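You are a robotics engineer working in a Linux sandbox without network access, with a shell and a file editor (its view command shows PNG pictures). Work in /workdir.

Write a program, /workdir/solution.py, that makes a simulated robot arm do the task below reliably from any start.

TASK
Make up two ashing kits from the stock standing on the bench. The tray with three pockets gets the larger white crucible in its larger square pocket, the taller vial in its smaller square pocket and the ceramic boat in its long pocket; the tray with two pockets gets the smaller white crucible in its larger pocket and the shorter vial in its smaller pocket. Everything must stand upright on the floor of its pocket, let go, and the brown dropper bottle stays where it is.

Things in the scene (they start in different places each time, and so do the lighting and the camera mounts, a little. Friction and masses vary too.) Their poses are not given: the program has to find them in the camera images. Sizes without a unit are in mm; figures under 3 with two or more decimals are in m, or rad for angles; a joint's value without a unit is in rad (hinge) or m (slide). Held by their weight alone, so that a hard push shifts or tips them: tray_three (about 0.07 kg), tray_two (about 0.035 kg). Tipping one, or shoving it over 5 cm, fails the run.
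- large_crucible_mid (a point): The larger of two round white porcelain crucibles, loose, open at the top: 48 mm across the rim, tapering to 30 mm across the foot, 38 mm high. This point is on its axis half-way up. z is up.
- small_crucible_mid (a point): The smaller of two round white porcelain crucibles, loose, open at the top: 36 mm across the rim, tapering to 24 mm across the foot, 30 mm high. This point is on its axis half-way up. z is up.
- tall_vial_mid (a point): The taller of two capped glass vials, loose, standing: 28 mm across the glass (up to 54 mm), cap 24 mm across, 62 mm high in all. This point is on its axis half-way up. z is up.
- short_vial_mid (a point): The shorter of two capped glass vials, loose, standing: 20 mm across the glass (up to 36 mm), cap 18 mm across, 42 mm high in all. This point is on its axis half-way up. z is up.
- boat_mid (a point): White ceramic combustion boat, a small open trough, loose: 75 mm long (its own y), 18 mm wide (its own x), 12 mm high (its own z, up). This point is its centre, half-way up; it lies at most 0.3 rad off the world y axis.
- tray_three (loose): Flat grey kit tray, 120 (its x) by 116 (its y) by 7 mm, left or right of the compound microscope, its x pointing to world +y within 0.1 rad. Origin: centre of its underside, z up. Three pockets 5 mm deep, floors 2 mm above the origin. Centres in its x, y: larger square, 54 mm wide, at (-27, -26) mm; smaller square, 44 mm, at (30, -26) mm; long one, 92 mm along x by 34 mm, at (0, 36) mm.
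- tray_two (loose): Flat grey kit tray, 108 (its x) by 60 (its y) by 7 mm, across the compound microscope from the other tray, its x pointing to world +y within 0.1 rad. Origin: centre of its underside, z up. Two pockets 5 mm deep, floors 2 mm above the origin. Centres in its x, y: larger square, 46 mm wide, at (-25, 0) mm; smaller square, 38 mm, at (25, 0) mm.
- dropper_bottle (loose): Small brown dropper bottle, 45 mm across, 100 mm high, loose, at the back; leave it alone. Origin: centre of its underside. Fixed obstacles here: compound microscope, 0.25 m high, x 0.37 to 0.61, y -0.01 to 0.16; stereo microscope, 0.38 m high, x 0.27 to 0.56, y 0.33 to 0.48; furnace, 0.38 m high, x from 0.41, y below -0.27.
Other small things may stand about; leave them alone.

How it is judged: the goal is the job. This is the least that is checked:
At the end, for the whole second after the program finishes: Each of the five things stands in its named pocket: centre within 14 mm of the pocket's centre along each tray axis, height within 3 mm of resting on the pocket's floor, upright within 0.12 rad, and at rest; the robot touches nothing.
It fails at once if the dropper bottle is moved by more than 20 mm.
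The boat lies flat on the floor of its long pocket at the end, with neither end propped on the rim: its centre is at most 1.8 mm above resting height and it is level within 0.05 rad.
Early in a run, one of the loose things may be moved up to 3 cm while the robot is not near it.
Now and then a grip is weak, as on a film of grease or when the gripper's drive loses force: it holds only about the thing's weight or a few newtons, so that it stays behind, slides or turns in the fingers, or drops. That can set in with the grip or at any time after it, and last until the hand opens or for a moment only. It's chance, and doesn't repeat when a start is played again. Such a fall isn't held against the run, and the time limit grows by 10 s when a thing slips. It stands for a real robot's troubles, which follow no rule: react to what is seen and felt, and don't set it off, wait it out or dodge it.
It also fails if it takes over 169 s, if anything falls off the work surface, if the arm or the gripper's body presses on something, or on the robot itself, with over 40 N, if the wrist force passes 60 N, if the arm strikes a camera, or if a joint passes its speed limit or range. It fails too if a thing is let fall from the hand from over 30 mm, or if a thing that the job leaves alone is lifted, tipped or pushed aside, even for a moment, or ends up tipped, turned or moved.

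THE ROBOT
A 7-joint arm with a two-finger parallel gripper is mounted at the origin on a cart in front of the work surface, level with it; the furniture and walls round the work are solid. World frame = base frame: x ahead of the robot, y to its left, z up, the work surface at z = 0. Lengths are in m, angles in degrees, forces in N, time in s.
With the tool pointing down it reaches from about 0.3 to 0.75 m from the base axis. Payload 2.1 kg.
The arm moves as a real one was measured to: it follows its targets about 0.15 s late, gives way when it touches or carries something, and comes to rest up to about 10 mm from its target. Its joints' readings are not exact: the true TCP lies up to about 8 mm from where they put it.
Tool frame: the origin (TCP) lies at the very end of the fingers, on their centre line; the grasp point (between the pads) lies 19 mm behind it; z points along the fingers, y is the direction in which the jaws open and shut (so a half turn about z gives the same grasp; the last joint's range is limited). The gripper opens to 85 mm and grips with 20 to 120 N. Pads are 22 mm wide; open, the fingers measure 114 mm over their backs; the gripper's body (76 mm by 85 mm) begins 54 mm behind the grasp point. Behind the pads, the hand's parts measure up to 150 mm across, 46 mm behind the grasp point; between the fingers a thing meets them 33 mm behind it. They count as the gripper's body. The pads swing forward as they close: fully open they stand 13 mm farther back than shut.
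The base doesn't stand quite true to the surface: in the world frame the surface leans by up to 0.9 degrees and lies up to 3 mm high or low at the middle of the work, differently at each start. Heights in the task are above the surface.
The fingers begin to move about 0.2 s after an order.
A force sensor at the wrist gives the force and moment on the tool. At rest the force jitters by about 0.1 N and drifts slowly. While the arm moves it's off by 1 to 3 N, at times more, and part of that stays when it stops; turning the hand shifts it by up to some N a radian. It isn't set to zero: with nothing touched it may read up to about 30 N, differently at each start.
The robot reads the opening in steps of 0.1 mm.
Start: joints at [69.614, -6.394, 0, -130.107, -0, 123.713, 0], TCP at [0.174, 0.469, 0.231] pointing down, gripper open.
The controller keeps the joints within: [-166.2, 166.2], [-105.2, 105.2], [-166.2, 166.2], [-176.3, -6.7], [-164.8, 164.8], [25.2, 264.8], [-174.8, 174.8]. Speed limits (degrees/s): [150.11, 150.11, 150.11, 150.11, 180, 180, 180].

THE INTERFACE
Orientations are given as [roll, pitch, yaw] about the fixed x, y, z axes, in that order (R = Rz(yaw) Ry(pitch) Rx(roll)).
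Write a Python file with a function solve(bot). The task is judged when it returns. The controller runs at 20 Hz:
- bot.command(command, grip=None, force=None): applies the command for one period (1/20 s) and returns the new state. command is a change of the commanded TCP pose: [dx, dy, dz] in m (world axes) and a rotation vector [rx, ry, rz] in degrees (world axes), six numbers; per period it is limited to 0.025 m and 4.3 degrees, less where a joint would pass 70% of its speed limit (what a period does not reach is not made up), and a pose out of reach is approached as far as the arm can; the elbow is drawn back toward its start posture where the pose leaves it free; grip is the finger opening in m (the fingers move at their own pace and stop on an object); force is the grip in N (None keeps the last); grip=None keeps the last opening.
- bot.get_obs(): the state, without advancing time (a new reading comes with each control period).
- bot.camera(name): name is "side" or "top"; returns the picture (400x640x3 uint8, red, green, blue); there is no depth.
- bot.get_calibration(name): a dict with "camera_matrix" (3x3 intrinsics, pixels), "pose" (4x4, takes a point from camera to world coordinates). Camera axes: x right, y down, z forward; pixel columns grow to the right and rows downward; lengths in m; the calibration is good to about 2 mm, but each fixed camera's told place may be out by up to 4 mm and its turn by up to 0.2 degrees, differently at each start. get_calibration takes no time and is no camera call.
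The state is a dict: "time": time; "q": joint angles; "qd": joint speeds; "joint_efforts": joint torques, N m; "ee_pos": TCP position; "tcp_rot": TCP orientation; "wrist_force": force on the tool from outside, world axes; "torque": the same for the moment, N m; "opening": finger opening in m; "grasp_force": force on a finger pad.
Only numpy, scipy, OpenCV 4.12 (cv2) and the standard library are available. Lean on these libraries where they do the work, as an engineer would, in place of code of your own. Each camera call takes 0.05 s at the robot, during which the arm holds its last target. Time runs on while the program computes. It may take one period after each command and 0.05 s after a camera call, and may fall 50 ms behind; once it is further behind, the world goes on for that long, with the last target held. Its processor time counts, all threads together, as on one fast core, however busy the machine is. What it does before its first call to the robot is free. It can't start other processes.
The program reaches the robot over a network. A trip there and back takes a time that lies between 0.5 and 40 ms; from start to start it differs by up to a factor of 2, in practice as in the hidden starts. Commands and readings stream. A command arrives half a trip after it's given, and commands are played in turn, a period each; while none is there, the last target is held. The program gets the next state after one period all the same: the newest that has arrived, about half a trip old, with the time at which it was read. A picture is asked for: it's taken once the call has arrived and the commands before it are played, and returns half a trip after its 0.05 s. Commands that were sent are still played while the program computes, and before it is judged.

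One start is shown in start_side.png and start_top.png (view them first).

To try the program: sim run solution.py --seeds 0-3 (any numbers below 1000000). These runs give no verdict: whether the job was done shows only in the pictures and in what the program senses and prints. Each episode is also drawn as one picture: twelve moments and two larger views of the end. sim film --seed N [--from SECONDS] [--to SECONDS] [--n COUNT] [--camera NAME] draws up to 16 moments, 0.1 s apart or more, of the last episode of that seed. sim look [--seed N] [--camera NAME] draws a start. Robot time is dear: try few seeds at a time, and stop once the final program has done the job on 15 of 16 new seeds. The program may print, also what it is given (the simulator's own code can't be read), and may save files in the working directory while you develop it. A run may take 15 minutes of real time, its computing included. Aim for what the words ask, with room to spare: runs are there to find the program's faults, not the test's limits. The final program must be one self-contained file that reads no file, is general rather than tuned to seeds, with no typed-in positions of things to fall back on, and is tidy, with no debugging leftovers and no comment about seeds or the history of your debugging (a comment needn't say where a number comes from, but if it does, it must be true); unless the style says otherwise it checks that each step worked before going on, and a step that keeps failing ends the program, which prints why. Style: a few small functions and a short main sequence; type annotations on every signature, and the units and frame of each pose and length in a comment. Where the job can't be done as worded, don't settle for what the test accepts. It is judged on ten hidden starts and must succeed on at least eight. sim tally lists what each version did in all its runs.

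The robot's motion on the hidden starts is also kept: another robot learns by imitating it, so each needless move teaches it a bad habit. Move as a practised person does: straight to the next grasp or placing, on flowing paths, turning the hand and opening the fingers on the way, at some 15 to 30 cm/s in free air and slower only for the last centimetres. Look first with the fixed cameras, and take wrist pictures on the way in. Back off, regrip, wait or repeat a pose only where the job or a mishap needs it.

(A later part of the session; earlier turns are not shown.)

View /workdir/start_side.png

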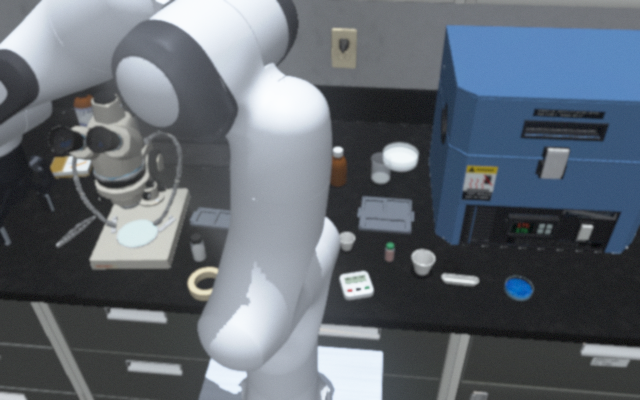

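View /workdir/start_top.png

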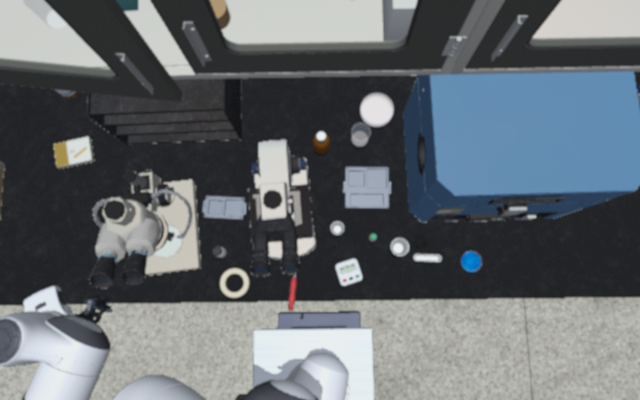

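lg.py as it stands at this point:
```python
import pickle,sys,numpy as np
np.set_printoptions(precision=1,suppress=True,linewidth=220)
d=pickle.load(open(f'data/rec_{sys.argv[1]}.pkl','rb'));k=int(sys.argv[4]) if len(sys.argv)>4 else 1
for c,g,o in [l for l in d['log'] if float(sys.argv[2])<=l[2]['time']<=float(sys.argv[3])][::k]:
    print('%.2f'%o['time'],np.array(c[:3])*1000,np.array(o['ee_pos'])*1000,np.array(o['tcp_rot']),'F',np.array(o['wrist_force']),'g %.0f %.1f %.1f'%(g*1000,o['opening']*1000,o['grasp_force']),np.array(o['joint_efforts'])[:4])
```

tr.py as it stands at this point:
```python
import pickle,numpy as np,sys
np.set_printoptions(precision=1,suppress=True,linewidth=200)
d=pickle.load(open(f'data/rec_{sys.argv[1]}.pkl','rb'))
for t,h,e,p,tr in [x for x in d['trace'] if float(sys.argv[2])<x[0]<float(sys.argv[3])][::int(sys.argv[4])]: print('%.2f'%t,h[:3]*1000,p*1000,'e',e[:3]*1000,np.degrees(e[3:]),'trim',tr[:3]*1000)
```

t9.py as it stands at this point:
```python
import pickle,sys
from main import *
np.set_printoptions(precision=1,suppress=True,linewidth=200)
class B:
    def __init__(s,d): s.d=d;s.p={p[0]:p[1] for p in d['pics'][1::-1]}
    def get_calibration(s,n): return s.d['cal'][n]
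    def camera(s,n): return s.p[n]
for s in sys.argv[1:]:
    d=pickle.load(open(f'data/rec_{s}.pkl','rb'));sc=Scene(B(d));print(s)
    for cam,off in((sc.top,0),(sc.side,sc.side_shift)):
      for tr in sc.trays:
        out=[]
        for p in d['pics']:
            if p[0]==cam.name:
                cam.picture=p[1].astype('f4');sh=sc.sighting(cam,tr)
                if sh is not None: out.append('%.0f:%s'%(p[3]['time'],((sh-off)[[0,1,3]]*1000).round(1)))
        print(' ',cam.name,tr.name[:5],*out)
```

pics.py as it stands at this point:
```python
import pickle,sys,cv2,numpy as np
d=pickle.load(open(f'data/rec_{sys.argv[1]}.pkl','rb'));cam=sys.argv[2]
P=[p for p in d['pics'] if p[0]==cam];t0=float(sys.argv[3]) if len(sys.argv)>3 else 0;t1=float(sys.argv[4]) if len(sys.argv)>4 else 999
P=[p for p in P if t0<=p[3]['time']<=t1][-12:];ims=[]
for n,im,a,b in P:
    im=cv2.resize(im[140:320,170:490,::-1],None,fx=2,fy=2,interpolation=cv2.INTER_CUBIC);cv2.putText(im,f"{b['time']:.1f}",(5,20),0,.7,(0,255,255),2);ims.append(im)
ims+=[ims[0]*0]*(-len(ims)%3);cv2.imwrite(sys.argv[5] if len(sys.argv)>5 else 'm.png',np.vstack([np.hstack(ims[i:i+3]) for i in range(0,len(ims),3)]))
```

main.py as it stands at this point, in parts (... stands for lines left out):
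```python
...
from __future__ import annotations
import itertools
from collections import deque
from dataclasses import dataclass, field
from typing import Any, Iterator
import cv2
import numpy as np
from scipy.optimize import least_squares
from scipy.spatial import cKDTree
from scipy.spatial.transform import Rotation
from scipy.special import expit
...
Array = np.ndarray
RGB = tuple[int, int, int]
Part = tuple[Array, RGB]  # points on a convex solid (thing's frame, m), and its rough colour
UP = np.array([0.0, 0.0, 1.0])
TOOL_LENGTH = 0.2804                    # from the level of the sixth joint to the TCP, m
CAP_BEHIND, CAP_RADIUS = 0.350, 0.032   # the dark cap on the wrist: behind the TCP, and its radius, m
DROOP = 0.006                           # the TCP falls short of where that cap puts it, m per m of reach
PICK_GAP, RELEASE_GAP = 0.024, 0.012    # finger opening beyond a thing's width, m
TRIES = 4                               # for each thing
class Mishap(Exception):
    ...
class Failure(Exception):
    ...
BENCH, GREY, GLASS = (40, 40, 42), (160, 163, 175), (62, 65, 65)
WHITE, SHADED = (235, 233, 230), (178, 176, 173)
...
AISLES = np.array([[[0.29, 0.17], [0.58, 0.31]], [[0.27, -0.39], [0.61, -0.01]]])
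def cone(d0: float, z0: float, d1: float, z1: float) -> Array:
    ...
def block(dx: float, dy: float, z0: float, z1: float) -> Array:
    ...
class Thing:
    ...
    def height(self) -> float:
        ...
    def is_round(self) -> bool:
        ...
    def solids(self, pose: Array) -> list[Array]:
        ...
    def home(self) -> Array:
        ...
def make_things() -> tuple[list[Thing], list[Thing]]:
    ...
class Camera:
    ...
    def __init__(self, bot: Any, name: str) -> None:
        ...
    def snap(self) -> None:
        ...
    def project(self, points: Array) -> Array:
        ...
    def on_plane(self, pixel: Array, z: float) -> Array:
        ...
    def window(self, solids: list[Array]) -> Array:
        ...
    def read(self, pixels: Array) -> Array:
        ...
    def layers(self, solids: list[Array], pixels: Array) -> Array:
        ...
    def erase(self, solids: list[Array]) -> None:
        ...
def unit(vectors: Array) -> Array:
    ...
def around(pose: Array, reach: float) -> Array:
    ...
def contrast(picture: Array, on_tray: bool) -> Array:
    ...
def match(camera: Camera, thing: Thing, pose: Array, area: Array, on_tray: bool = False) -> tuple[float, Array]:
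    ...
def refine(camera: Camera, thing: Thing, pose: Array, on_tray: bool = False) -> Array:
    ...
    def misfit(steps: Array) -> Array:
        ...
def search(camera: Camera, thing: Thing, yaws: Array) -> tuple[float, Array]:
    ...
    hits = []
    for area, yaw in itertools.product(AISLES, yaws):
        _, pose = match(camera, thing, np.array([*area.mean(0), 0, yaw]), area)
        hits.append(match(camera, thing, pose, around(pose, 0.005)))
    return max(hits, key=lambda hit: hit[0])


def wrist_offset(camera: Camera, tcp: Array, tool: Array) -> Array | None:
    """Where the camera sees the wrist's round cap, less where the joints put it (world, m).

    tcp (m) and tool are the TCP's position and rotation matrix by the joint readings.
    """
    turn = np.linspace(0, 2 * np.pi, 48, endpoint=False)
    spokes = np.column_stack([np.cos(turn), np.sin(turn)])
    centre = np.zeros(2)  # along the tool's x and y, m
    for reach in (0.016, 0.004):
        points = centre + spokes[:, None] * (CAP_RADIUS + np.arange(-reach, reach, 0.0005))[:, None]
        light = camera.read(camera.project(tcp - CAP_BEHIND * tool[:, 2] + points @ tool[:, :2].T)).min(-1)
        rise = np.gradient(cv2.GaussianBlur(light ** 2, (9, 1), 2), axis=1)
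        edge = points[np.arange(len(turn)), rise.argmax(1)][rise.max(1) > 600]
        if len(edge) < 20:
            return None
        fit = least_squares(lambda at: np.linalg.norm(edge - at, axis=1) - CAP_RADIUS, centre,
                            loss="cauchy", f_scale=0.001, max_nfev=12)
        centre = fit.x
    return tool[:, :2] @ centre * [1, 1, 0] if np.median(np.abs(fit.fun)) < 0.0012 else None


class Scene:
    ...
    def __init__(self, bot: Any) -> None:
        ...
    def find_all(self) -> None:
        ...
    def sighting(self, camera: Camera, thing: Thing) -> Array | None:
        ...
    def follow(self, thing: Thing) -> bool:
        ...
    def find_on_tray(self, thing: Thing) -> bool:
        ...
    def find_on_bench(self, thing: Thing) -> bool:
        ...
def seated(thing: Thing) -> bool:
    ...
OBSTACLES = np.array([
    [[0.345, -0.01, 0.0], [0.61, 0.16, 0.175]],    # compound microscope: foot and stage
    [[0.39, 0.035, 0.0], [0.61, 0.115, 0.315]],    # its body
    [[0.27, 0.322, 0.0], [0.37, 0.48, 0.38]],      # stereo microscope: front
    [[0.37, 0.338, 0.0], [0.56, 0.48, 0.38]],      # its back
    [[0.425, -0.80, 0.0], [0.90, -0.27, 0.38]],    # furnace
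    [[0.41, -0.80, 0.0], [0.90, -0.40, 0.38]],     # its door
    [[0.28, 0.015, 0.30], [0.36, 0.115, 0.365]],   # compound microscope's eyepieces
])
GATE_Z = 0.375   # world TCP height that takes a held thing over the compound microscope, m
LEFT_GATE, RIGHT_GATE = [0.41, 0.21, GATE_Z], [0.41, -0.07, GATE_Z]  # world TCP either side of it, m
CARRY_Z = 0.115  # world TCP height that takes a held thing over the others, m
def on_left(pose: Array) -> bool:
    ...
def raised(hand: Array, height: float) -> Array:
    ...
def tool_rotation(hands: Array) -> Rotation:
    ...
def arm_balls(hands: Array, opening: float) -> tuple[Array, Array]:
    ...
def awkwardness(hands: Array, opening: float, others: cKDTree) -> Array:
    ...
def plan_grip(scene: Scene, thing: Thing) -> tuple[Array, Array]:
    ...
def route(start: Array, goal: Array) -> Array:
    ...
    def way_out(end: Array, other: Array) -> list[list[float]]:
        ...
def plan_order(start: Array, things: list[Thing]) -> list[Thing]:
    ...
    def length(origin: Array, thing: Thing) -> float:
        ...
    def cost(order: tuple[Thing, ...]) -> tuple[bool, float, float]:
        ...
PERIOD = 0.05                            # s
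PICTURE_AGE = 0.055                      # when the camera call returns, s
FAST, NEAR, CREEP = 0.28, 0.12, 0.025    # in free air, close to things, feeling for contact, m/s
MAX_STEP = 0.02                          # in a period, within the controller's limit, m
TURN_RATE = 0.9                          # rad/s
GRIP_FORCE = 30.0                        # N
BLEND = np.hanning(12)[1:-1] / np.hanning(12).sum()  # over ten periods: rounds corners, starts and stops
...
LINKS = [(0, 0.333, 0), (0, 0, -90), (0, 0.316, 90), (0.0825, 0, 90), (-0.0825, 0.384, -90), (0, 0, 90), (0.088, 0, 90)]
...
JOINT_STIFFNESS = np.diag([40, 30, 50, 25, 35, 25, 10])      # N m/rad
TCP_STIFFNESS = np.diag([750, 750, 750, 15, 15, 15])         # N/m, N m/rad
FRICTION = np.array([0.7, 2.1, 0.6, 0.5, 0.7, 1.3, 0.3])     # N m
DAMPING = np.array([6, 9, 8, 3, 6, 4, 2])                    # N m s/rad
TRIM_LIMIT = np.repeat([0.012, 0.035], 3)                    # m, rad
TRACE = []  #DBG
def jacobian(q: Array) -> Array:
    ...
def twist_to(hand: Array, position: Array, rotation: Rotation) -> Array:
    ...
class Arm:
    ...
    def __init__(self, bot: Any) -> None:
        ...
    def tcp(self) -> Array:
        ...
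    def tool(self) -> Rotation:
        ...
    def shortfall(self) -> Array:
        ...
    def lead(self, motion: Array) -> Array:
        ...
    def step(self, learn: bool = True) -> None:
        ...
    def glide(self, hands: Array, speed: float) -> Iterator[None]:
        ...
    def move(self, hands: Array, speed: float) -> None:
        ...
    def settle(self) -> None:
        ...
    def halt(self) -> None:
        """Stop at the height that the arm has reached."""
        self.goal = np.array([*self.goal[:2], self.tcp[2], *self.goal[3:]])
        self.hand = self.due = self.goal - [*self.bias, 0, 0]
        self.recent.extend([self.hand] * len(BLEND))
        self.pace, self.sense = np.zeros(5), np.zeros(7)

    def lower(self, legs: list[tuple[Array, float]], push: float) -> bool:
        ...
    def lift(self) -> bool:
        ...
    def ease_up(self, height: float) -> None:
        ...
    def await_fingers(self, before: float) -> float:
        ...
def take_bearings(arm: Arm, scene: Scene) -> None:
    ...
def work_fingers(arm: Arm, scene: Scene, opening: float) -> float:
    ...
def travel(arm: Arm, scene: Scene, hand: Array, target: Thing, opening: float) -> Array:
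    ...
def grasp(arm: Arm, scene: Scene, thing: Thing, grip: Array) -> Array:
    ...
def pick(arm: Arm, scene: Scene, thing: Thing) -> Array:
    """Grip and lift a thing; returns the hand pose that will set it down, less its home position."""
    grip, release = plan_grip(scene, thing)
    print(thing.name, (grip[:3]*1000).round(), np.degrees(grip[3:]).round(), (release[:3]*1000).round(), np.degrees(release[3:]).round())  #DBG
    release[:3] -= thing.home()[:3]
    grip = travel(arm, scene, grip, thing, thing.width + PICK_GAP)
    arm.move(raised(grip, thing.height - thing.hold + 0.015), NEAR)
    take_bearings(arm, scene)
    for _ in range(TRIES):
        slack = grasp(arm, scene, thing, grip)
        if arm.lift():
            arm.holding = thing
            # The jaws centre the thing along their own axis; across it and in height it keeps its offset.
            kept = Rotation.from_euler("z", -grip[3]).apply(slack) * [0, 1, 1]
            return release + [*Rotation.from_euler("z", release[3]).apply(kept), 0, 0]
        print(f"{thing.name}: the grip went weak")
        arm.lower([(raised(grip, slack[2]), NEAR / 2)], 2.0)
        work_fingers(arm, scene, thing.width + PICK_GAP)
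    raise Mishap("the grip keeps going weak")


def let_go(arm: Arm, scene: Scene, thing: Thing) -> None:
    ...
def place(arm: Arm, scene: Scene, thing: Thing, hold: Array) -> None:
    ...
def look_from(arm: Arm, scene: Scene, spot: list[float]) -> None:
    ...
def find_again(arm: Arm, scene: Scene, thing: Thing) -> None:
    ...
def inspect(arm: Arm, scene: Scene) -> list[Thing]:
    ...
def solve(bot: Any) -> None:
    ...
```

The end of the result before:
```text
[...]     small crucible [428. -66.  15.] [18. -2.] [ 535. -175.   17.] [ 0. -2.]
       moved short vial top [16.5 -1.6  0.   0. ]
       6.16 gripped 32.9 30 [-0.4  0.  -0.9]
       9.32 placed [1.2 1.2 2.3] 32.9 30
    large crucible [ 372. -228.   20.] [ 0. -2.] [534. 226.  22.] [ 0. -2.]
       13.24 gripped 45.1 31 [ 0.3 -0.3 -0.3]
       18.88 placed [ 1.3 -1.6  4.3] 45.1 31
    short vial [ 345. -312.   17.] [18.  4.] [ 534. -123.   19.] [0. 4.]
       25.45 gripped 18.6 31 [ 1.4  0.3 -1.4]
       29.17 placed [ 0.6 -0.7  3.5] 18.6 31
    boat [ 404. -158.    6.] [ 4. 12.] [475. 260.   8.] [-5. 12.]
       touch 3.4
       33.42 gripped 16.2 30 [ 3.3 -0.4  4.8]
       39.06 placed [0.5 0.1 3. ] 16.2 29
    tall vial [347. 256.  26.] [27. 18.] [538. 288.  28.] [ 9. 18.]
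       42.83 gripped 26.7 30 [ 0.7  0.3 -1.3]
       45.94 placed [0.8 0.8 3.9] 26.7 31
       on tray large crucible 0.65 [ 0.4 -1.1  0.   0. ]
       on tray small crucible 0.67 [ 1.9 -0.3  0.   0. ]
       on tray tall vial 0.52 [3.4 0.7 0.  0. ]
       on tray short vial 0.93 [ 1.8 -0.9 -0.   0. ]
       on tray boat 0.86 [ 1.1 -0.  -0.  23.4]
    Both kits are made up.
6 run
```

```bash
cd /workdir && python pics.py 16 top 0 60; python - <<'E'
import pickle,cv2,numpy as np
d=pickle.load(open('data/rec_16.pkl','rb'))
P=[p for p in d['pics'] if p[0]=='top' and (p[3]['time']<28 or p[3]['time']>39)];ims=[]
for n,im,a,b in P[:20]:
    im=cv2.resize(im[160:280,170:290,::-1],None,fx=3,fy=3,interpolation=cv2.INTER_CUBIC);cv2.putText(im,f"{b['time']:.1f}",(5,20),0,.7,(0,255,255),2);ims.append(im)
n,im,a,b=P[-3];ims[-1]=cv2.resize(im[160:280,170:290,::-1],None,fx=3,fy=3,interpolation=cv2.INTER_CUBIC)
cv2.imwrite('m.png',np.vstack([np.hstack(ims[i:i+5]) for i in range(0,20,5)]))
E
python lg.py 16 5.8 7.4 2 | cut -c1-130;  python lg.py 13 28.7 31.2 2 | cut -c1-130
```

View /workdir/m.png

```text
5.88 [-0.2  0.2 -6. ] [528.1 209.6  95.4] [180.    1.8  89.2] F [ 4.9 -1.6  3.5] g 0 44.8 30.7 [  0.8 -37.3   1.   20.6]
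5.98 [-0.4  0.3 -6.1] [527.7 212.1  86.8] [179.9   1.9  89.6] F [ 4.5 -0.4  3.9] g 0 44.8 30.7 [ -0.8 -36.7  -0.3  19.7]
6.08 [-0.2 -0.1 -5.4] [526.4 214.4  77.9] [179.9   1.9  89.9] F [ 4.  -0.8  4.3] g 0 44.8 30.7 [ -1.3 -36.   -0.7  19.1]
6.18 [ 0.2 -0.2 -4.2] [525.  214.8  66.8] [180.    2.   90.1] F [ 3.6 -0.7  3.6] g 0 44.8 30.7 [ -1.2 -37.1  -0.7  19.5]
6.28 [ 0.2 -0.1 -3.2] [524.6 213.9  55.5] [-179.9    2.1   90.1] F [ 4.2 -0.7  4.2] g 0 44.8 30.7 [ -0.8 -38.7  -0.5  19.9]
6.38 [ 0.   0.1 -2.7] [525.  212.9  46.1] [-179.9    2.1   90.1] F [ 4.8 -1.3  3.6] g 0 44.8 30.7 [ -0.5 -39.6  -0.2  20.3]
6.48 [ 0.   0.2 -2.1] [525.3 212.4  39.6] [-180.     2.1   90.1] F [ 4.7 -1.6  3.8] g 0 46.2 6.5 [ -0.4 -39.4  -0.1  20.2]
6.58 [ 0.1  0.3 -1.5] [525.3 212.8  35.3] [180.    2.1  90.1] F [ 4.5 -1.3  3.8] g 0 44.3 30.6 [ -0.5 -39.1  -0.1  20. ]
6.68 [ 0.2  0.3 -1.2] [525.7 213.6  33.8] [179.9   1.9  90.1] F [ 4.2 -1.6  7.1] g 0 44.3 30.8 [ -0.5 -37.    0.   18.9]
6.91 [0. 0. 0.] [526.8 216.   34.8] [179.8   1.8  90.2] F [ 4.6 -1.3  4.5] g 60 45.6 0.0 [  0.3 -40.5  -0.2  19.8]
7.01 [0. 0. 0.] [527.1 217.   35.2] [179.8   1.7  90.3] F [ 4.6 -1.   4.7] g 60 59.2 0.0 [ -0.  -40.3  -0.2  19.6]
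7.11 [-2.7 -1.2  4.3] [527.1 217.3  35.3] [179.7   1.7  90.3] F [ 4.5 -1.2  4.5] g 60 60.0 0.0 [ -0.2 -40.5  -0.1  19.7]
7.21 [-0.7 -0.6  0.7] [527.3 217.4  35.5] [179.7   1.7  90.3] F [ 4.4 -1.3  4.3] g 60 60.0 0.0 [ -0.1 -42.5  -0.1  20.1]
7.31 [-0.9 -0.6  2.3] [527.  217.5  36.8] [179.8   1.7  90.3] F [ 4.6 -1.4  4.3] g 60 60.0 0.0 [  0.6 -42.3   0.2  19.8]
28.73 [-0.  0. -0.] [426.9 -74.9  24.4] [-179.9  -13.8   99. ] F [-1.2 15.7  4.4] g 0 26.7 30.4 [ -0.  -29.7   1.2  16.6]
28.82 [-0.6  0.1  1.6] [427.  -74.8  24.4] [-179.9  -13.8   99. ] F [-1.6 15.9  4.6] g 0 26.7 30.4 [ -0.1 -29.8   1.2  16.9]
28.93 [-3.2  0.7  7.2] [427.  -74.7  24.4] [-179.9  -13.8   99.1] F [-1.6 15.9  4.4] g 0 26.7 30.4 [ -0.3 -31.7   1.   17.4]
29.02 [-1.5 -0.3  2.3] [428.  -74.9  25.5] [179.9 -13.8  99.1] F [-1.5 15.8  4. ] g 0 27.5 6.8 [ -0.1 -34.6   0.6  18. ]
29.12 [ 0.3 -0.1 -1.4] [429.6 -74.7  30. ] [179.7 -13.8  99.2] F [-2.2 15.8  4.5] g 0 27.5 6.2 [ -0.5 -30.6   0.2  15.8]
29.23 [ 0.9 -0.3 -3.9] [430.4 -75.   31.6] [179.5 -13.7  99.2] F [-1.1 16.   4.7] g 0 27.5 6.2 [ -0.8 -28.4   0.3  15.4]
29.32 [-0.2  0.  -0.9] [427.8 -74.2  29.1] [179.9 -13.9  99.1] F [-1.6 15.5  4.4] g 0 27.5 6.2 [ -0.9 -28.2   0.5  15.9]
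29.43 [ 0.  -0.1 -0.4] [425.6 -73.7  25. ] [-179.8  -14.    99. ] F [-1.5 16.2  4.4] g 0 27.5 6.2 [ -1.2 -29.5   0.6  16.4]
29.52 [ 0.2 -0.1  0.2] [424.5 -73.7  21.5] [-179.6  -14.1   98.8] F [-1.6 15.6  4.6] g 0 27.4 1.8 [ -1.2 -30.3   0.8  16.8]
29.62 [-0. -0. -0.] [424.4 -73.9  20. ] [-179.7  -14.1   98.8] F [-1.7 15.9  4.9] g 52 27.4 5.2 [ -1.2 -30.3   0.8  16.9]
29.85 [ 0. -0.  0.] [424.9 -74.4  20.1] [-179.8  -14.1   98.8] F [-1.5 15.9  4.8] g 52 35.6 0.0 [ -1.2 -30.2   1.   16.9]
29.95 [ 0. -0.  0.] [424.9 -74.4  20.1] [-179.8  -14.    98.8] F [-1.4 16.   4.9] g 52 50.4 0.0 [ -1.2 -30.2   1.   16.8]
30.05 [-0.5  0.1  2.2] [425.  -74.5  20.1] [-179.8  -14.    98.8] F [-1.5 15.9  4.7] g 52 52.0 0.0 [ -1.3 -30.5   1.1  17. ]
30.15 [-1.7  0.4  5.4] [425.2 -74.6  20.2] [-179.8  -14.    98.8] F [-1.6 16.1  4.3] g 52 52.0 0.0 [ -1.3 -32.1   1.   17.4]
30.25 [-0.1  0.   1. ] [426.8 -75.3  21.4] [-180.   -14.    98.8] F [-1.4 16.1  4.2] g 52 52.0 0.0 [ -1.3 -34.5   0.7  17.7]
30.35 [-0.2  0.1  0.4] [429.1 -75.9  25.8] [179.6 -13.9  98.9] F [-1.5 15.7  4.3] g 52 52.0 0.0 [ -1.  -32.9   0.7  17.2]
30.45 [-0.4  0.1 -0.3] [430.5 -75.5  31.1] [179.4 -13.9  99.1] F [-1.6 15.8  4.6] g 52 52.0 0.0 [ -0.9 -31.1   0.5  16.3]
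30.55 [-0. -0. -0.] [430.8 -74.8  34.2] [179.3 -14.   99.2] F [-1.6 15.7  4.8] g 0 52.0 0.0 [ -0.9 -30.5   0.5  15.8]
30.77 [ 0. -0.  0.] [429.3 -74.1  33.9] [179.5 -14.2  99.2] F [-1.6 15.7  4.4] g 0 43.8 0.0 [ -0.9 -31.1   0.5  16.4]
30.88 [ 0. -0.  0.] [429.2 -74.1  33.8] [179.5 -14.2  99.1] F [-1.5 16.   4.4] g 0 28.7 0.0 [ -0.9 -31.1   0.5  16.3]
30.98 [-0.  0. -0.] [429.3 -74.1  34.2] [179.5 -14.2  99.2] F [-1.5 15.7  4.1] g 0 26.5 29.5 [ -0.9 -31.    0.5  16.4]
31.07 [-0.6 -0.1 -0.8] [429. -74.  34.] [179.5 -14.2  99.2] F [-1.4 15.6  4.4] g 0 26.5 29.5 [ -0.8 -30.8   0.5  16.3]
31.18 [-1.1 -0.1  0.3] [429. -74.  34.] [179.5 -14.2  99.2] F [-1.3 15.8  5.9] g 0 26.5 29.6 [ -0.8 -30.2   0.5  15.7]
```

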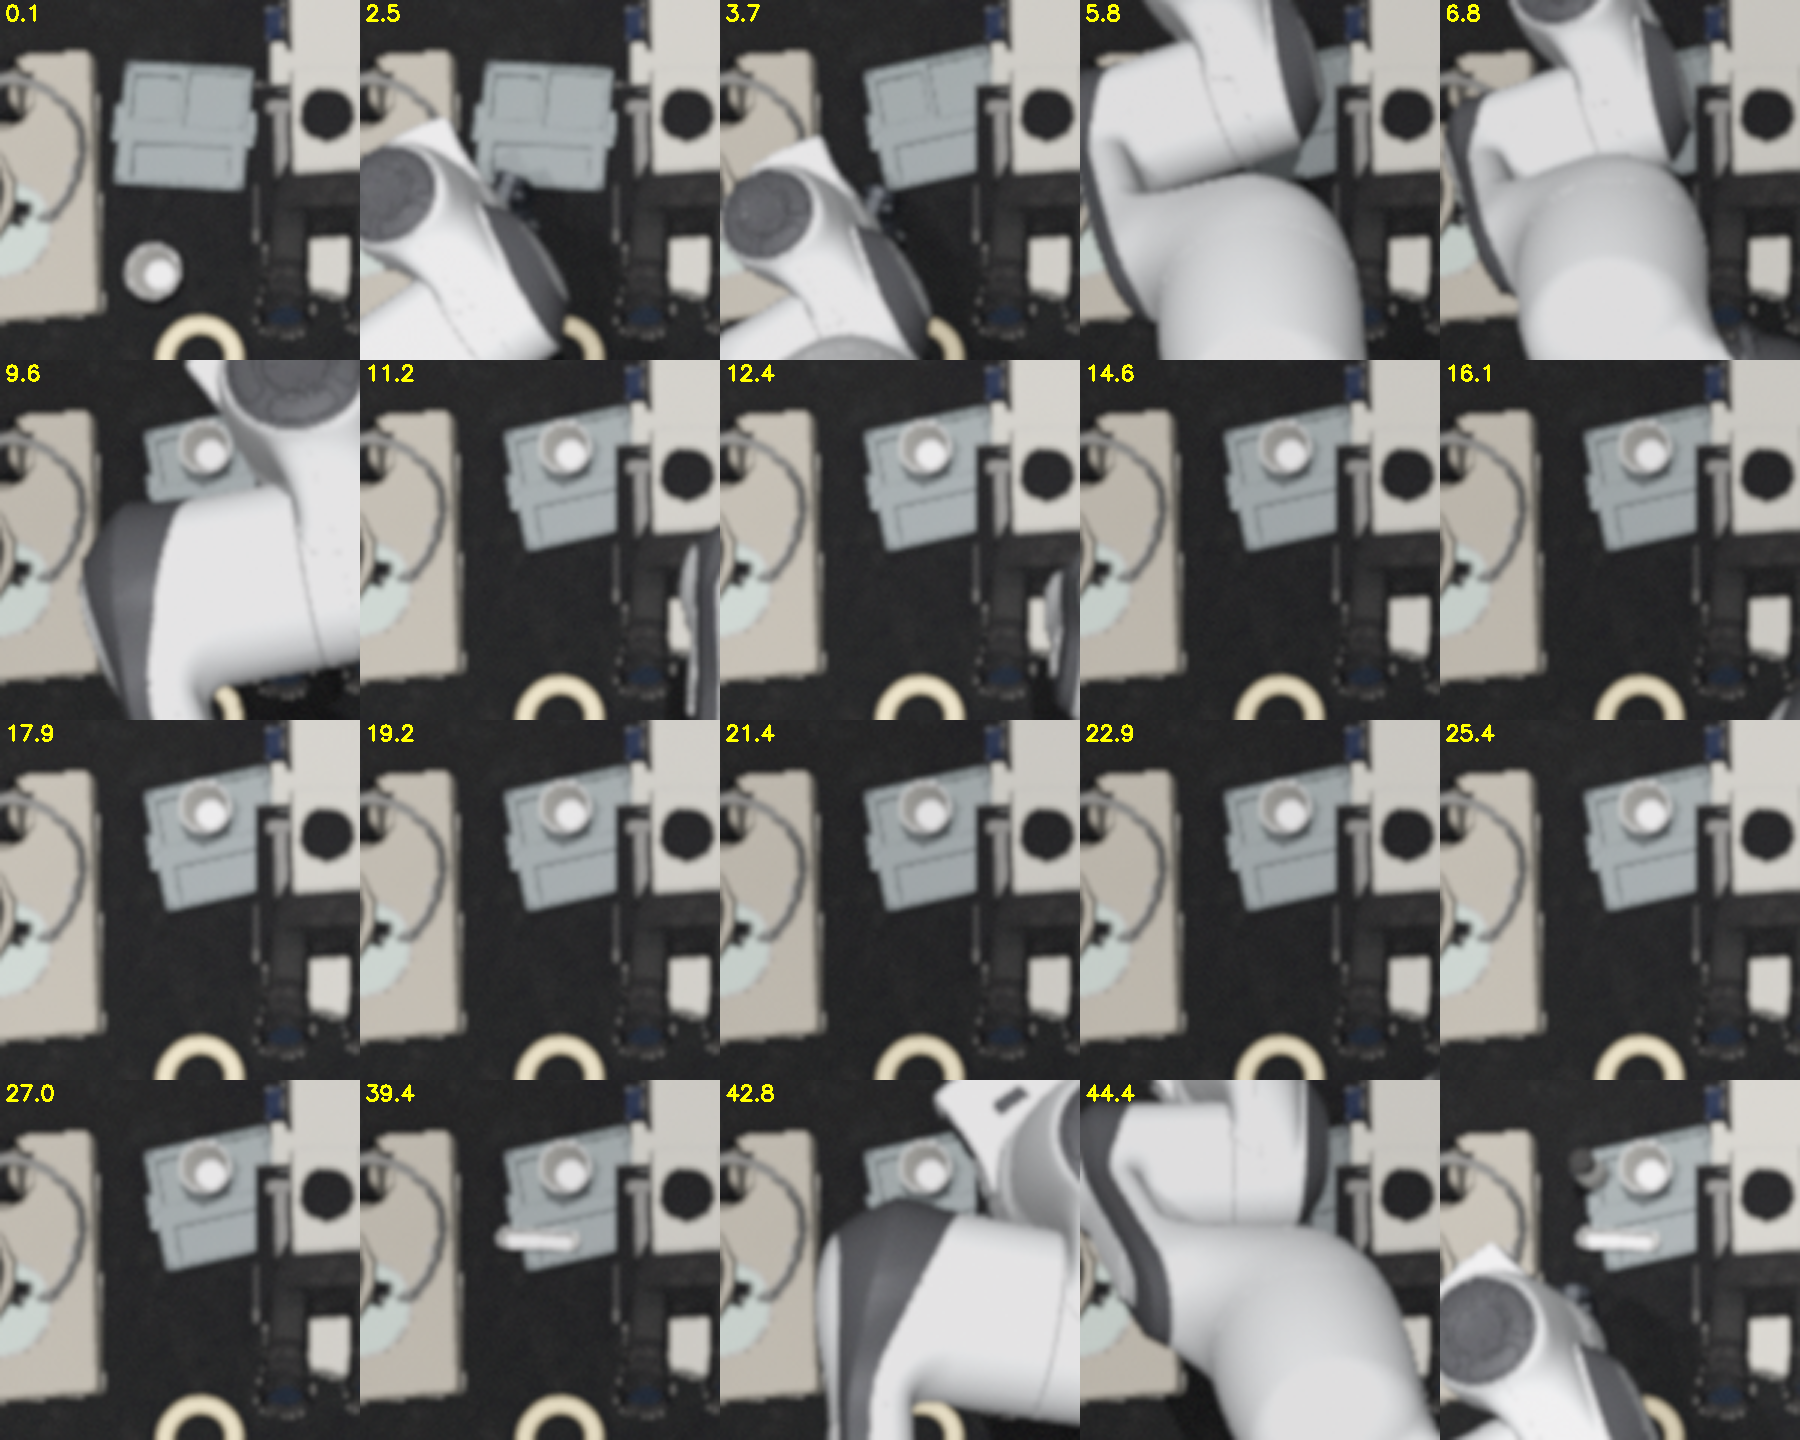

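```bash
cd /workdir && cat > t12.py <<'E'
import pickle,sys,numpy as np
np.set_printoptions(precision=1,suppress=True,linewidth=200)
for s in sys.argv[1:]:
    L=pickle.load(open(f'data/rec_{s}.pkl','rb'))['log'];out=[]
    for i in range(5,len(L)-12):
        if L[i-1][1]==0 and L[i][1]>0:
            p=lambda k:np.array(L[k][2]['ee_pos'])*1000;f=lambda k:L[k][2]['wrist_force'][2]-L[i-8][2]['wrist_force'][2]
            out.append(f"{p(i+1)-p(i-3)}{p(i+4)-p(i+1)} {f(i):.0f}")
    print(s,*out,sep=' | ')
E
python t12.py 5 6 7 12 13 14 15 17 18; python tr.py 14 8.2 10 2
```

```text
5 | [ 1.2  1.  -0.7][-0.5  0.1 -0.6] 5 | [ 1.2 -0.7 -0.6][-0.3  0.1 -0.7] 5 | [ 2.   0.8 -0.1][ 0.  -0.4 -0.3] 5 | [ 1.1 -0.2 -0.2][-0.8  0.4 -1.6] 9 | [ 0.9  0.3 -0.2][-0.4 -0.  -0.6] 7
6 | [ 1.5  0.1 -0.4][ 0.   0.8 -0.4] 5 | [ 2.   0.4 -0.3][-0.1 -0.6 -0.6] 6 | [ 1.2 -0.2 -0.1][-0.8  0.1 -1.4] 7 | [ 1.4 -0.4 -0.7][-0.4  0.1 -0.7] 6 | [ 1.   0.1 -2.1][-0.  -0.  -0.2] 9
7 | [1.4 0.2 0. ][-0.1 -0.6 -0.7] 7 | [ 1.5 -0.9 -1. ][-0.2 -0.1 -0.3] 5 | [ 1.  -0.2 -0. ][-0.6  0.5 -1.2] 8 | [ 1.   0.6 -0.1][-0.4 -0.4 -1. ] 7 | [ 0.7 -0.9 -0.2][-0.9 -0.3 -1.4] 8
12 | [ 2.8  0.4 -0.1][ 0.1  0.7 -0.1] 5 | [ 1.8  0.4 -0.3][ 0.1  0.5 -0. ] 6 | [ 2.   0.2 -0.4][ 0.5 -0.1  0.2] 5 | [ 2.6  0.8 -0.5][ 0.1 -0.2  0. ] 7 | [ 2.1 -0.4 -0. ][ 0.3 -0.9 -0.3] 6
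13 | [ 1.6  1.8 -0. ][0.1 0.1 0.1] 5 | [ 1.6 -1.1  0. ][ 0.  -0.3  0.1] 5 | [ 0.6 -1.3  0. ][-0.3 -0.9 -0. ] 8 | [-0.1 -0.8 -2.9][ 0.1 -0.1  0. ] 0 | [2.6 0.8 0. ][0.2 0.8 0.1] 9 | [1.5 0.2 0.1][ 0.1 -0.4 -0.1] 9
14 | [ 2.2  0.4 -0.4][ 0.   0.4 -0.1] 7 | [1.4 2.  0.1][-0.2  0.3 -0. ] 8 | [ 1.6  1.1 -0.4][0.1 0.3 0.2] 5 | [ 1.6 -0.7 -2. ][ 0.6 -0.2  0.4] 2 | [1.3 1.  0.1][0. 0. 0.] 7
15 | [1.6 0.5 0. ][-0.1 -0.2 -0.1] 8 | [ 1.6 -1.  -0.1][ 0.7 -0.3  0.5] 4 | [1.4 0.6 0.1][0.4 1.2 0. ] 8 | [1.5 0.2 0.2][0.1 0.3 0. ] 6 | [ 3.3  0.1 -0.2][ 0.5 -0.3  0.2] 5
17 | [ 1.6  1.6 -0.1][0.2 0.3 0.2] 5 | [ 1.4  0.4 -0.3][0.4 0.5 0.2] 5 | [ 0.6 -1.5  0.1][-0.3 -0.9  0. ] 8 | [ 1.6 -1.  -0.2][-0.  -0.5  0.1] 3 | [ 2.4 -0.7 -0. ][ 0.6 -1.2 -0.3] 6
18 | [ 1.2 -0.5  0.3][ 0.1  0.3 -0. ] 7 | [ 2.7  1.  -0.4][0.6 0.  0.4] 5 | [1.6 0.1 0.2][0.1 0.3 0. ] 6 | [ 2.4  0.6 -0.2][ 0.4 -0.6  0. ] 5 | [1.3 1.  0.3][0.2 0.1 0.2] 7
8.24 [ 529.2 -125.4   95.5] [ 522.8 -126.   123. ] e [ 0.7  2.6 -2.9] [-1.  -1.   0.3] trim [ 4.1 -2.4 -1.3]
8.34 [ 529.3 -125.4   84.1] [ 527.2 -128.5  103.2] e [-0.2  4.1  1.3] [-0.5 -0.9  0.2] trim [ 4.1 -2.3 -1.3]
8.50 [ 529.3 -125.5   72.9] [ 530.2 -129.1   83.9] e [-0.7  3.8  3.4] [-0.1 -0.7  0.1] trim [ 4.1 -2.2 -1.2]
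8.60 [ 529.5 -125.9   62.4] [ 531.  -129.4   78.3] e [-1.1  3.7  1.6] [-0.1 -0.5  0.1] trim [ 4.  -1.7 -1. ]
8.70 [ 529.9 -126.8   53.4] [ 530.7 -128.9   72.7] e [-1.4  3.5 -2.7] [-0.1 -0.3  0.1] trim [ 3.8 -1.2 -1.2]
8.80 [ 530.3 -127.7   46.3] [ 529.5 -128.1   63.8] e [-0.4  2.3 -4.5] [-0.3 -0.2  0.1] trim [ 3.7 -0.8 -1.8]
8.90 [ 530.5 -128.1   40.4] [ 528.9 -128.    53.4] e [ 0.8  1.2 -2.9] [-0.3 -0.4  0. ] trim [ 3.7 -0.6 -2.4]
9.00 [ 530.5 -128.1   35. ] [ 528.5 -128.6   43.5] e [1.6 0.9 0.2] [-0.1 -0.5 -0. ] trim [ 4.  -0.5 -2.5]
9.10 [ 530.5 -128.1   30.6] [ 528.7 -129.3   36.1] e [1.8 1.2 2.5] [ 0.1 -0.5 -0. ] trim [ 4.4 -0.2 -2.1]
9.20 [ 530.5 -128.1   27.3] [ 529.2 -129.4   31.1] e [1.6 1.4 3.1] [ 0.2 -0.4  0. ] trim [ 4.7  0.1 -1.4]
9.30 [ 530.5 -128.1   24.7] [ 529.7 -128.8   27.8] e [1.1 1.1 2.6] [ 0.2 -0.3  0. ] trim [ 5.   0.3 -0.8]
9.40 [ 530.5 -128.1   22.2] [ 530.3 -128.2   25.5] e [0.5 0.4 1.8] [ 0.1 -0.2  0.1] trim [ 5.2  0.5 -0.3]
9.50 [ 530.5 -128.1   19.8] [ 530.8 -127.7   23.8] e [-0.1 -0.2  0.7] [-0.1 -0.   0.1] trim [ 5.2  0.5 -0.1]
9.60 [ 530.5 -128.1   17.3] [ 531.2 -127.3   22.3] e [-0.5 -0.6 -0.3] [-0.2  0.1  0.1] trim [ 5.1  0.3 -0.1]
9.70 [ 530.5 -128.1   22.4] [ 532.4 -127.3   22.3] e [-1.5 -0.8  0. ] [-0.3  0.3  0.2] trim [ 5.   0.2 -0.2]
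9.97 [ 530.5 -128.1   22.4] [ 533.2 -127.    22.5] e [-2.7 -1.  -0.2] [-0.4  0.5  0. ] trim [ 5.   0.2 -0.2]
```

```bash
cd /workdir && python - <<'E'
s=open('main.py').read()
def rep(a,b):
    global s
    assert s.count(a)==1,a
    s=s.replace(a,b)
rep('''        self.pace, self.sense = np.zeros(5), np.zeros(7)

    def lower''','''        if self.pace[2] > 0:  # with no ground to stop it, the lead would carry it on
            self.sense = np.zeros(7)
        self.pace = np.zeros(5)

    def lower''')
rep("arm.lower([(raised(grip, slack[2]), NEAR / 2)], 2.0)","arm.lower([(grip, NEAR / 2)], 2.0)")
rep('''def wrist_offset(''','''def trace_tray(camera: Camera, tray: Thing) -> tuple[float, Array]:
    """The pose, near the known one, at which most of a tray's edge shows against the bench, and that share."""
    half = tray.parts[-1][0].max(0)
    normals = np.repeat([1, 1j, -1, -1j], 14)  # complex numbers stand for (x, y)
    square = normals * (1 + 1j * np.tile(np.linspace(-0.9, 0.9, 14), 4))
    probes = half[0] * square.real + 1j * half[1] * square.imag + np.array([[-0.003], [0.003]]) * normals
    pose = tray.pose
    for step, count in ((0.004, 9), (0.0008, 4)):
        shifts = step * np.arange(-count, count + 1)
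        x, y, yaw = (axis.ravel() for axis in np.meshgrid(shifts, shifts, 10 * shifts[::2]))
        at = (pose[0] + x + 1j * (pose[1] + y))[:, None] + np.exp(1j * (pose[3] + yaw))[:, None] * probes.ravel()
        light = camera.read(camera.project(np.dstack([at.real, at.imag, np.full(at.shape, 0.005)])))[..., 1]
        inner, outer = np.split(light.clip(None, 160) ** 2, 2, axis=1)
        shares = ((inner - outer) / 16000).clip(0).mean(1)
        pose = pose + np.array([x, y, 0 * x, yaw])[:, shares.argmax()]
    return shares.max(), pose


def wrist_offset(''')
open('main.py','w').write(s)
E
cat > t9.py <<'E'
import pickle,sys,time
from main import *
np.set_printoptions(precision=1,suppress=True,linewidth=200)
class B:
    def __init__(s,d): s.d=d;s.p={p[0]:p[1] for p in d['pics'][1::-1]}
    def get_calibration(s,n): return s.d['cal'][n]
    def camera(s,n): return s.p[n]
for s in sys.argv[1:]:
    d=pickle.load(open(f'data/rec_{s}.pkl','rb'));sc=Scene(B(d));print(s);cam=sc.top
    for tr in sc.trays:
        out=[]
        for p in d['pics']:
            if p[0]==cam.name:
                cam.picture=p[1].astype('f4');t=time.process_time();sh,po=trace_tray(cam,tr);t=time.process_time()-t
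                out.append('%.0f:%.2f(%.0f %.0f %.0f)'%(p[3]['time'],sh,*((po-tr.pose)[[0,1,3]]*1000)))
        print(' ',tr.name[:5],*out)
print(t)
E
python t9.py 16 14 13 8
```

```text
16
  three 0:0.90(0 0 8) 2:0.75(1 0 -8) 4:0.67(9 -31 296) 6:0.41(18 38 312) 7:0.37(5 28 312) 10:0.34(10 -30 296) 11:0.70(9 -30 280) 12:0.70(9 -30 280) 15:0.66(9 -30 280) 16:0.66(9 -30 280) 18:0.70(9 -30 280) 19:0.69(9 -30 280) 21:0.66(9 -30 280) 23:0.66(9 -30 280) 25:0.70(9 -30 296) 27:0.69(9 -30 280) 30:0.20(-11 -26 72) 32:0.33(8 -8 104) 33:0.36(9 -8 56) 36:0.42(10 -30 280) 38:0.62(9 -30 280) 39:0.61(9 -30 280) 43:0.32(3 -6 312) 44:0.29(39 22 8) 46:0.24(20 12 56) 48:0.56(8 -27 312) 51:0.54(9 -28 328) 53:0.47(9 -30 296)
  two-p 0:0.72(0 -7 -8) 2:0.72(0 -7 -8) 4:0.73(0 -6 8) 6:0.73(-1 7 8) 7:0.72(0 -3 8) 10:0.73(0 -5 8) 11:0.68(1 -7 -56) 12:0.73(1 -7 -24) 15:0.30(-19 -22 -392) 16:0.27(20 -31 -392) 18:0.54(1 7 8) 19:0.61(0 7 8) 21:0.24(-23 10 -392) 23:0.29(18 -5 -392) 25:0.72(0 -6 8) 27:0.73(0 -6 8) 30:0.74(0 -5 8) 32:0.74(0 -5 8) 33:0.74(0 -3 8) 36:0.73(0 -6 8) 38:0.74(0 -5 8) 39:0.74(0 -5 8) 43:0.74(0 -3 8) 44:0.73(0 -3 8) 46:0.74(0 -3 8) 48:0.70(0 -7 -8) 51:0.39(-2 -7 104) 53:0.72(0 -4 8)
14
  three 0:0.79(0 0 8) 3:0.61(0 -1 -8) 4:0.62(0 0 -8) 7:0.46(1 0 8) 8:0.72(0 0 8) 10:0.70(0 0 8) 12:0.79(0 0 8) 14:0.75(0 0 8) 17:0.39(1 2 -24) 18:0.34(-6 -10 -72) 20:0.30(5 -18 -168) 23:0.39(1 0 8) 25:0.79(0 0 8) 26:0.77(0 0 8) 29:0.21(2 0 24) 31:0.41(35 23 312) 32:0.27(12 8 344) 35:0.29(1 2 -24) 37:0.82(0 0 8) 38:0.80(0 0 8) 41:0.74(0 0 8) 42:0.74(0 0 8) 44:0.81(0 0 8) 45:0.79(0 0 8) 48:0.49(1 0 8) 50:0.24(39 9 -216) 52:0.25(-39 15 -152) 54:0.66(1 0 8)
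  two-p 0:0.70(0 -3 8) 3:0.70(0 -3 8) 4:0.69(0 -3 8) 7:0.61(-15 13 8) 8:0.17(-32 38 -392) 10:0.20(35 -4 -392) 12:0.33(-8 23 -296) 14:0.39(-12 31 -312) 17:0.59(-15 13 8) 18:0.62(-15 13 8) 20:0.59(-15 13 8) 23:0.59(-15 13 8) 25:0.68(-15 13 8) 26:0.66(-15 13 8) 29:0.61(-15 13 8) 31:0.57(-15 13 8) 32:0.58(-15 13 8) 35:0.61(-15 13 8) 37:0.56(-15 13 8) 38:0.67(-15 13 8) 41:0.34(-38 1 -376) 42:0.41(37 -18 -328) 44:0.37(-14 5 8) 45:0.46(-14 11 8) 48:0.66(-14 -2 -8) 50:0.61(-15 12 8) 52:0.62(-15 11 8) 54:0.69(-15 11 8)
13
  three 0:0.82(1 0 8) 3:0.81(1 0 8) 4:0.79(1 0 8) 6:0.74(1 0 8) 8:0.74(1 0 8) 10:0.75(1 0 8) 12:0.82(1 0 8) 14:0.81(1 0 8) 16:0.32(13 -6 -264) 18:0.29(10 1 -232) 20:0.54(1 1 -8) 22:0.56(1 0 8) 24:0.27(14 -33 -376) 25:0.32(21 -32 -360) 27:0.31(3 28 -40) 28:0.42(1 0 8) 30:0.42(1 0 8) 31:0.41(1 0 8) 33:0.26(39 21 -24) 34:0.22(30 10 40) 37:0.84(1 0 8) 38:0.82(1 0 8) 41:0.81(1 0 8) 43:0.77(1 0 8) 44:0.77(1 0 8) 47:0.85(1 0 8)
  two-p 0:0.65(0 5 8) 3:0.63(0 4 -8) 4:0.59(0 6 -8) 6:0.27(-25 28 184) 8:0.30(30 28 88) 10:0.40(-1 7 8) 12:0.66(0 5 8) 14:0.65(0 4 -8) 16:0.62(0 4 -8) 18:0.60(0 4 -8) 20:0.66(0 4 -8) 22:0.64(0 4 -8) 24:0.63(0 4 -8) 25:0.62(0 4 -8) 27:0.66(0 4 -8) 28:0.64(0 4 -8) 30:0.64(0 4 -8) 31:0.65(0 4 -8) 33:0.61(0 4 -8) 34:0.60(0 4 -8) 37:0.66(0 4 -8) 38:0.64(0 4 -8) 41:0.61(0 4 -8) 43:0.27(-10 8 -184) 44:0.27(10 -4 -120) 47:0.66(0 5 8)
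8
  three 0:0.81(0 0 8) 3:0.83(16 4 -8) 4:0.85(16 4 -8) 7:0.89(16 5 -8) 9:0.16(32 -33 -392) 10:0.20(-2 -18 -392) 12:0.62(20 5 8) 13:0.66(20 5 8) 15:0.28(36 8 -104) 17:0.25(-26 15 -344) 19:0.81(18 4 8) 21:0.89(18 4 8) 23:0.17(30 21 -392) 25:0.24(39 24 -392) 27:0.54(21 2 24) 28:0.54(21 3 24) 31:0.90(18 4 8) 33:0.91(19 4 8) 34:0.91(19 4 8) 37:0.90(18 4 8) 39:0.88(18 4 8) 40:0.90(18 4 8) 44:0.90(18 4 8) 45:0.91(18 4 8) 47:0.91(18 4 8) 49:0.82(18 4 8) 49:0.82(18 4 8) 52:0.32(-39 11 -200) 54:0.91(19 4 8)
  two-p 0:0.68(0 6 -8) 3:0.70(0 6 -8) 4:0.71(0 6 -8) 7:0.76(0 6 24) 9:0.78(0 4 -8) 10:0.78(0 4 -8) 12:0.71(0 6 -8) 13:0.74(0 6 -8) 15:0.78(0 4 -8) 17:0.79(0 4 -8) 19:0.70(0 6 -8) 21:0.74(0 6 -8) 23:0.79(0 4 -8) 25:0.78(0 4 -8) 27:0.72(0 6 -8) 28:0.74(0 6 -8) 31:0.56(2 6 8) 33:0.33(-4 4 -56) 34:0.32(10 -6 -88) 37:0.61(2 6 8) 39:0.73(0 6 -8) 40:0.75(0 4 -8) 44:0.32(5 4 -328) 45:0.34(-31 6 392) 47:0.32(39 34 392) 49:0.69(0 6 -8) 49:0.69(0 6 -8) 52:0.78(0 4 -8) 54:0.38(0 -6 -8)
0.07299688199999821
```

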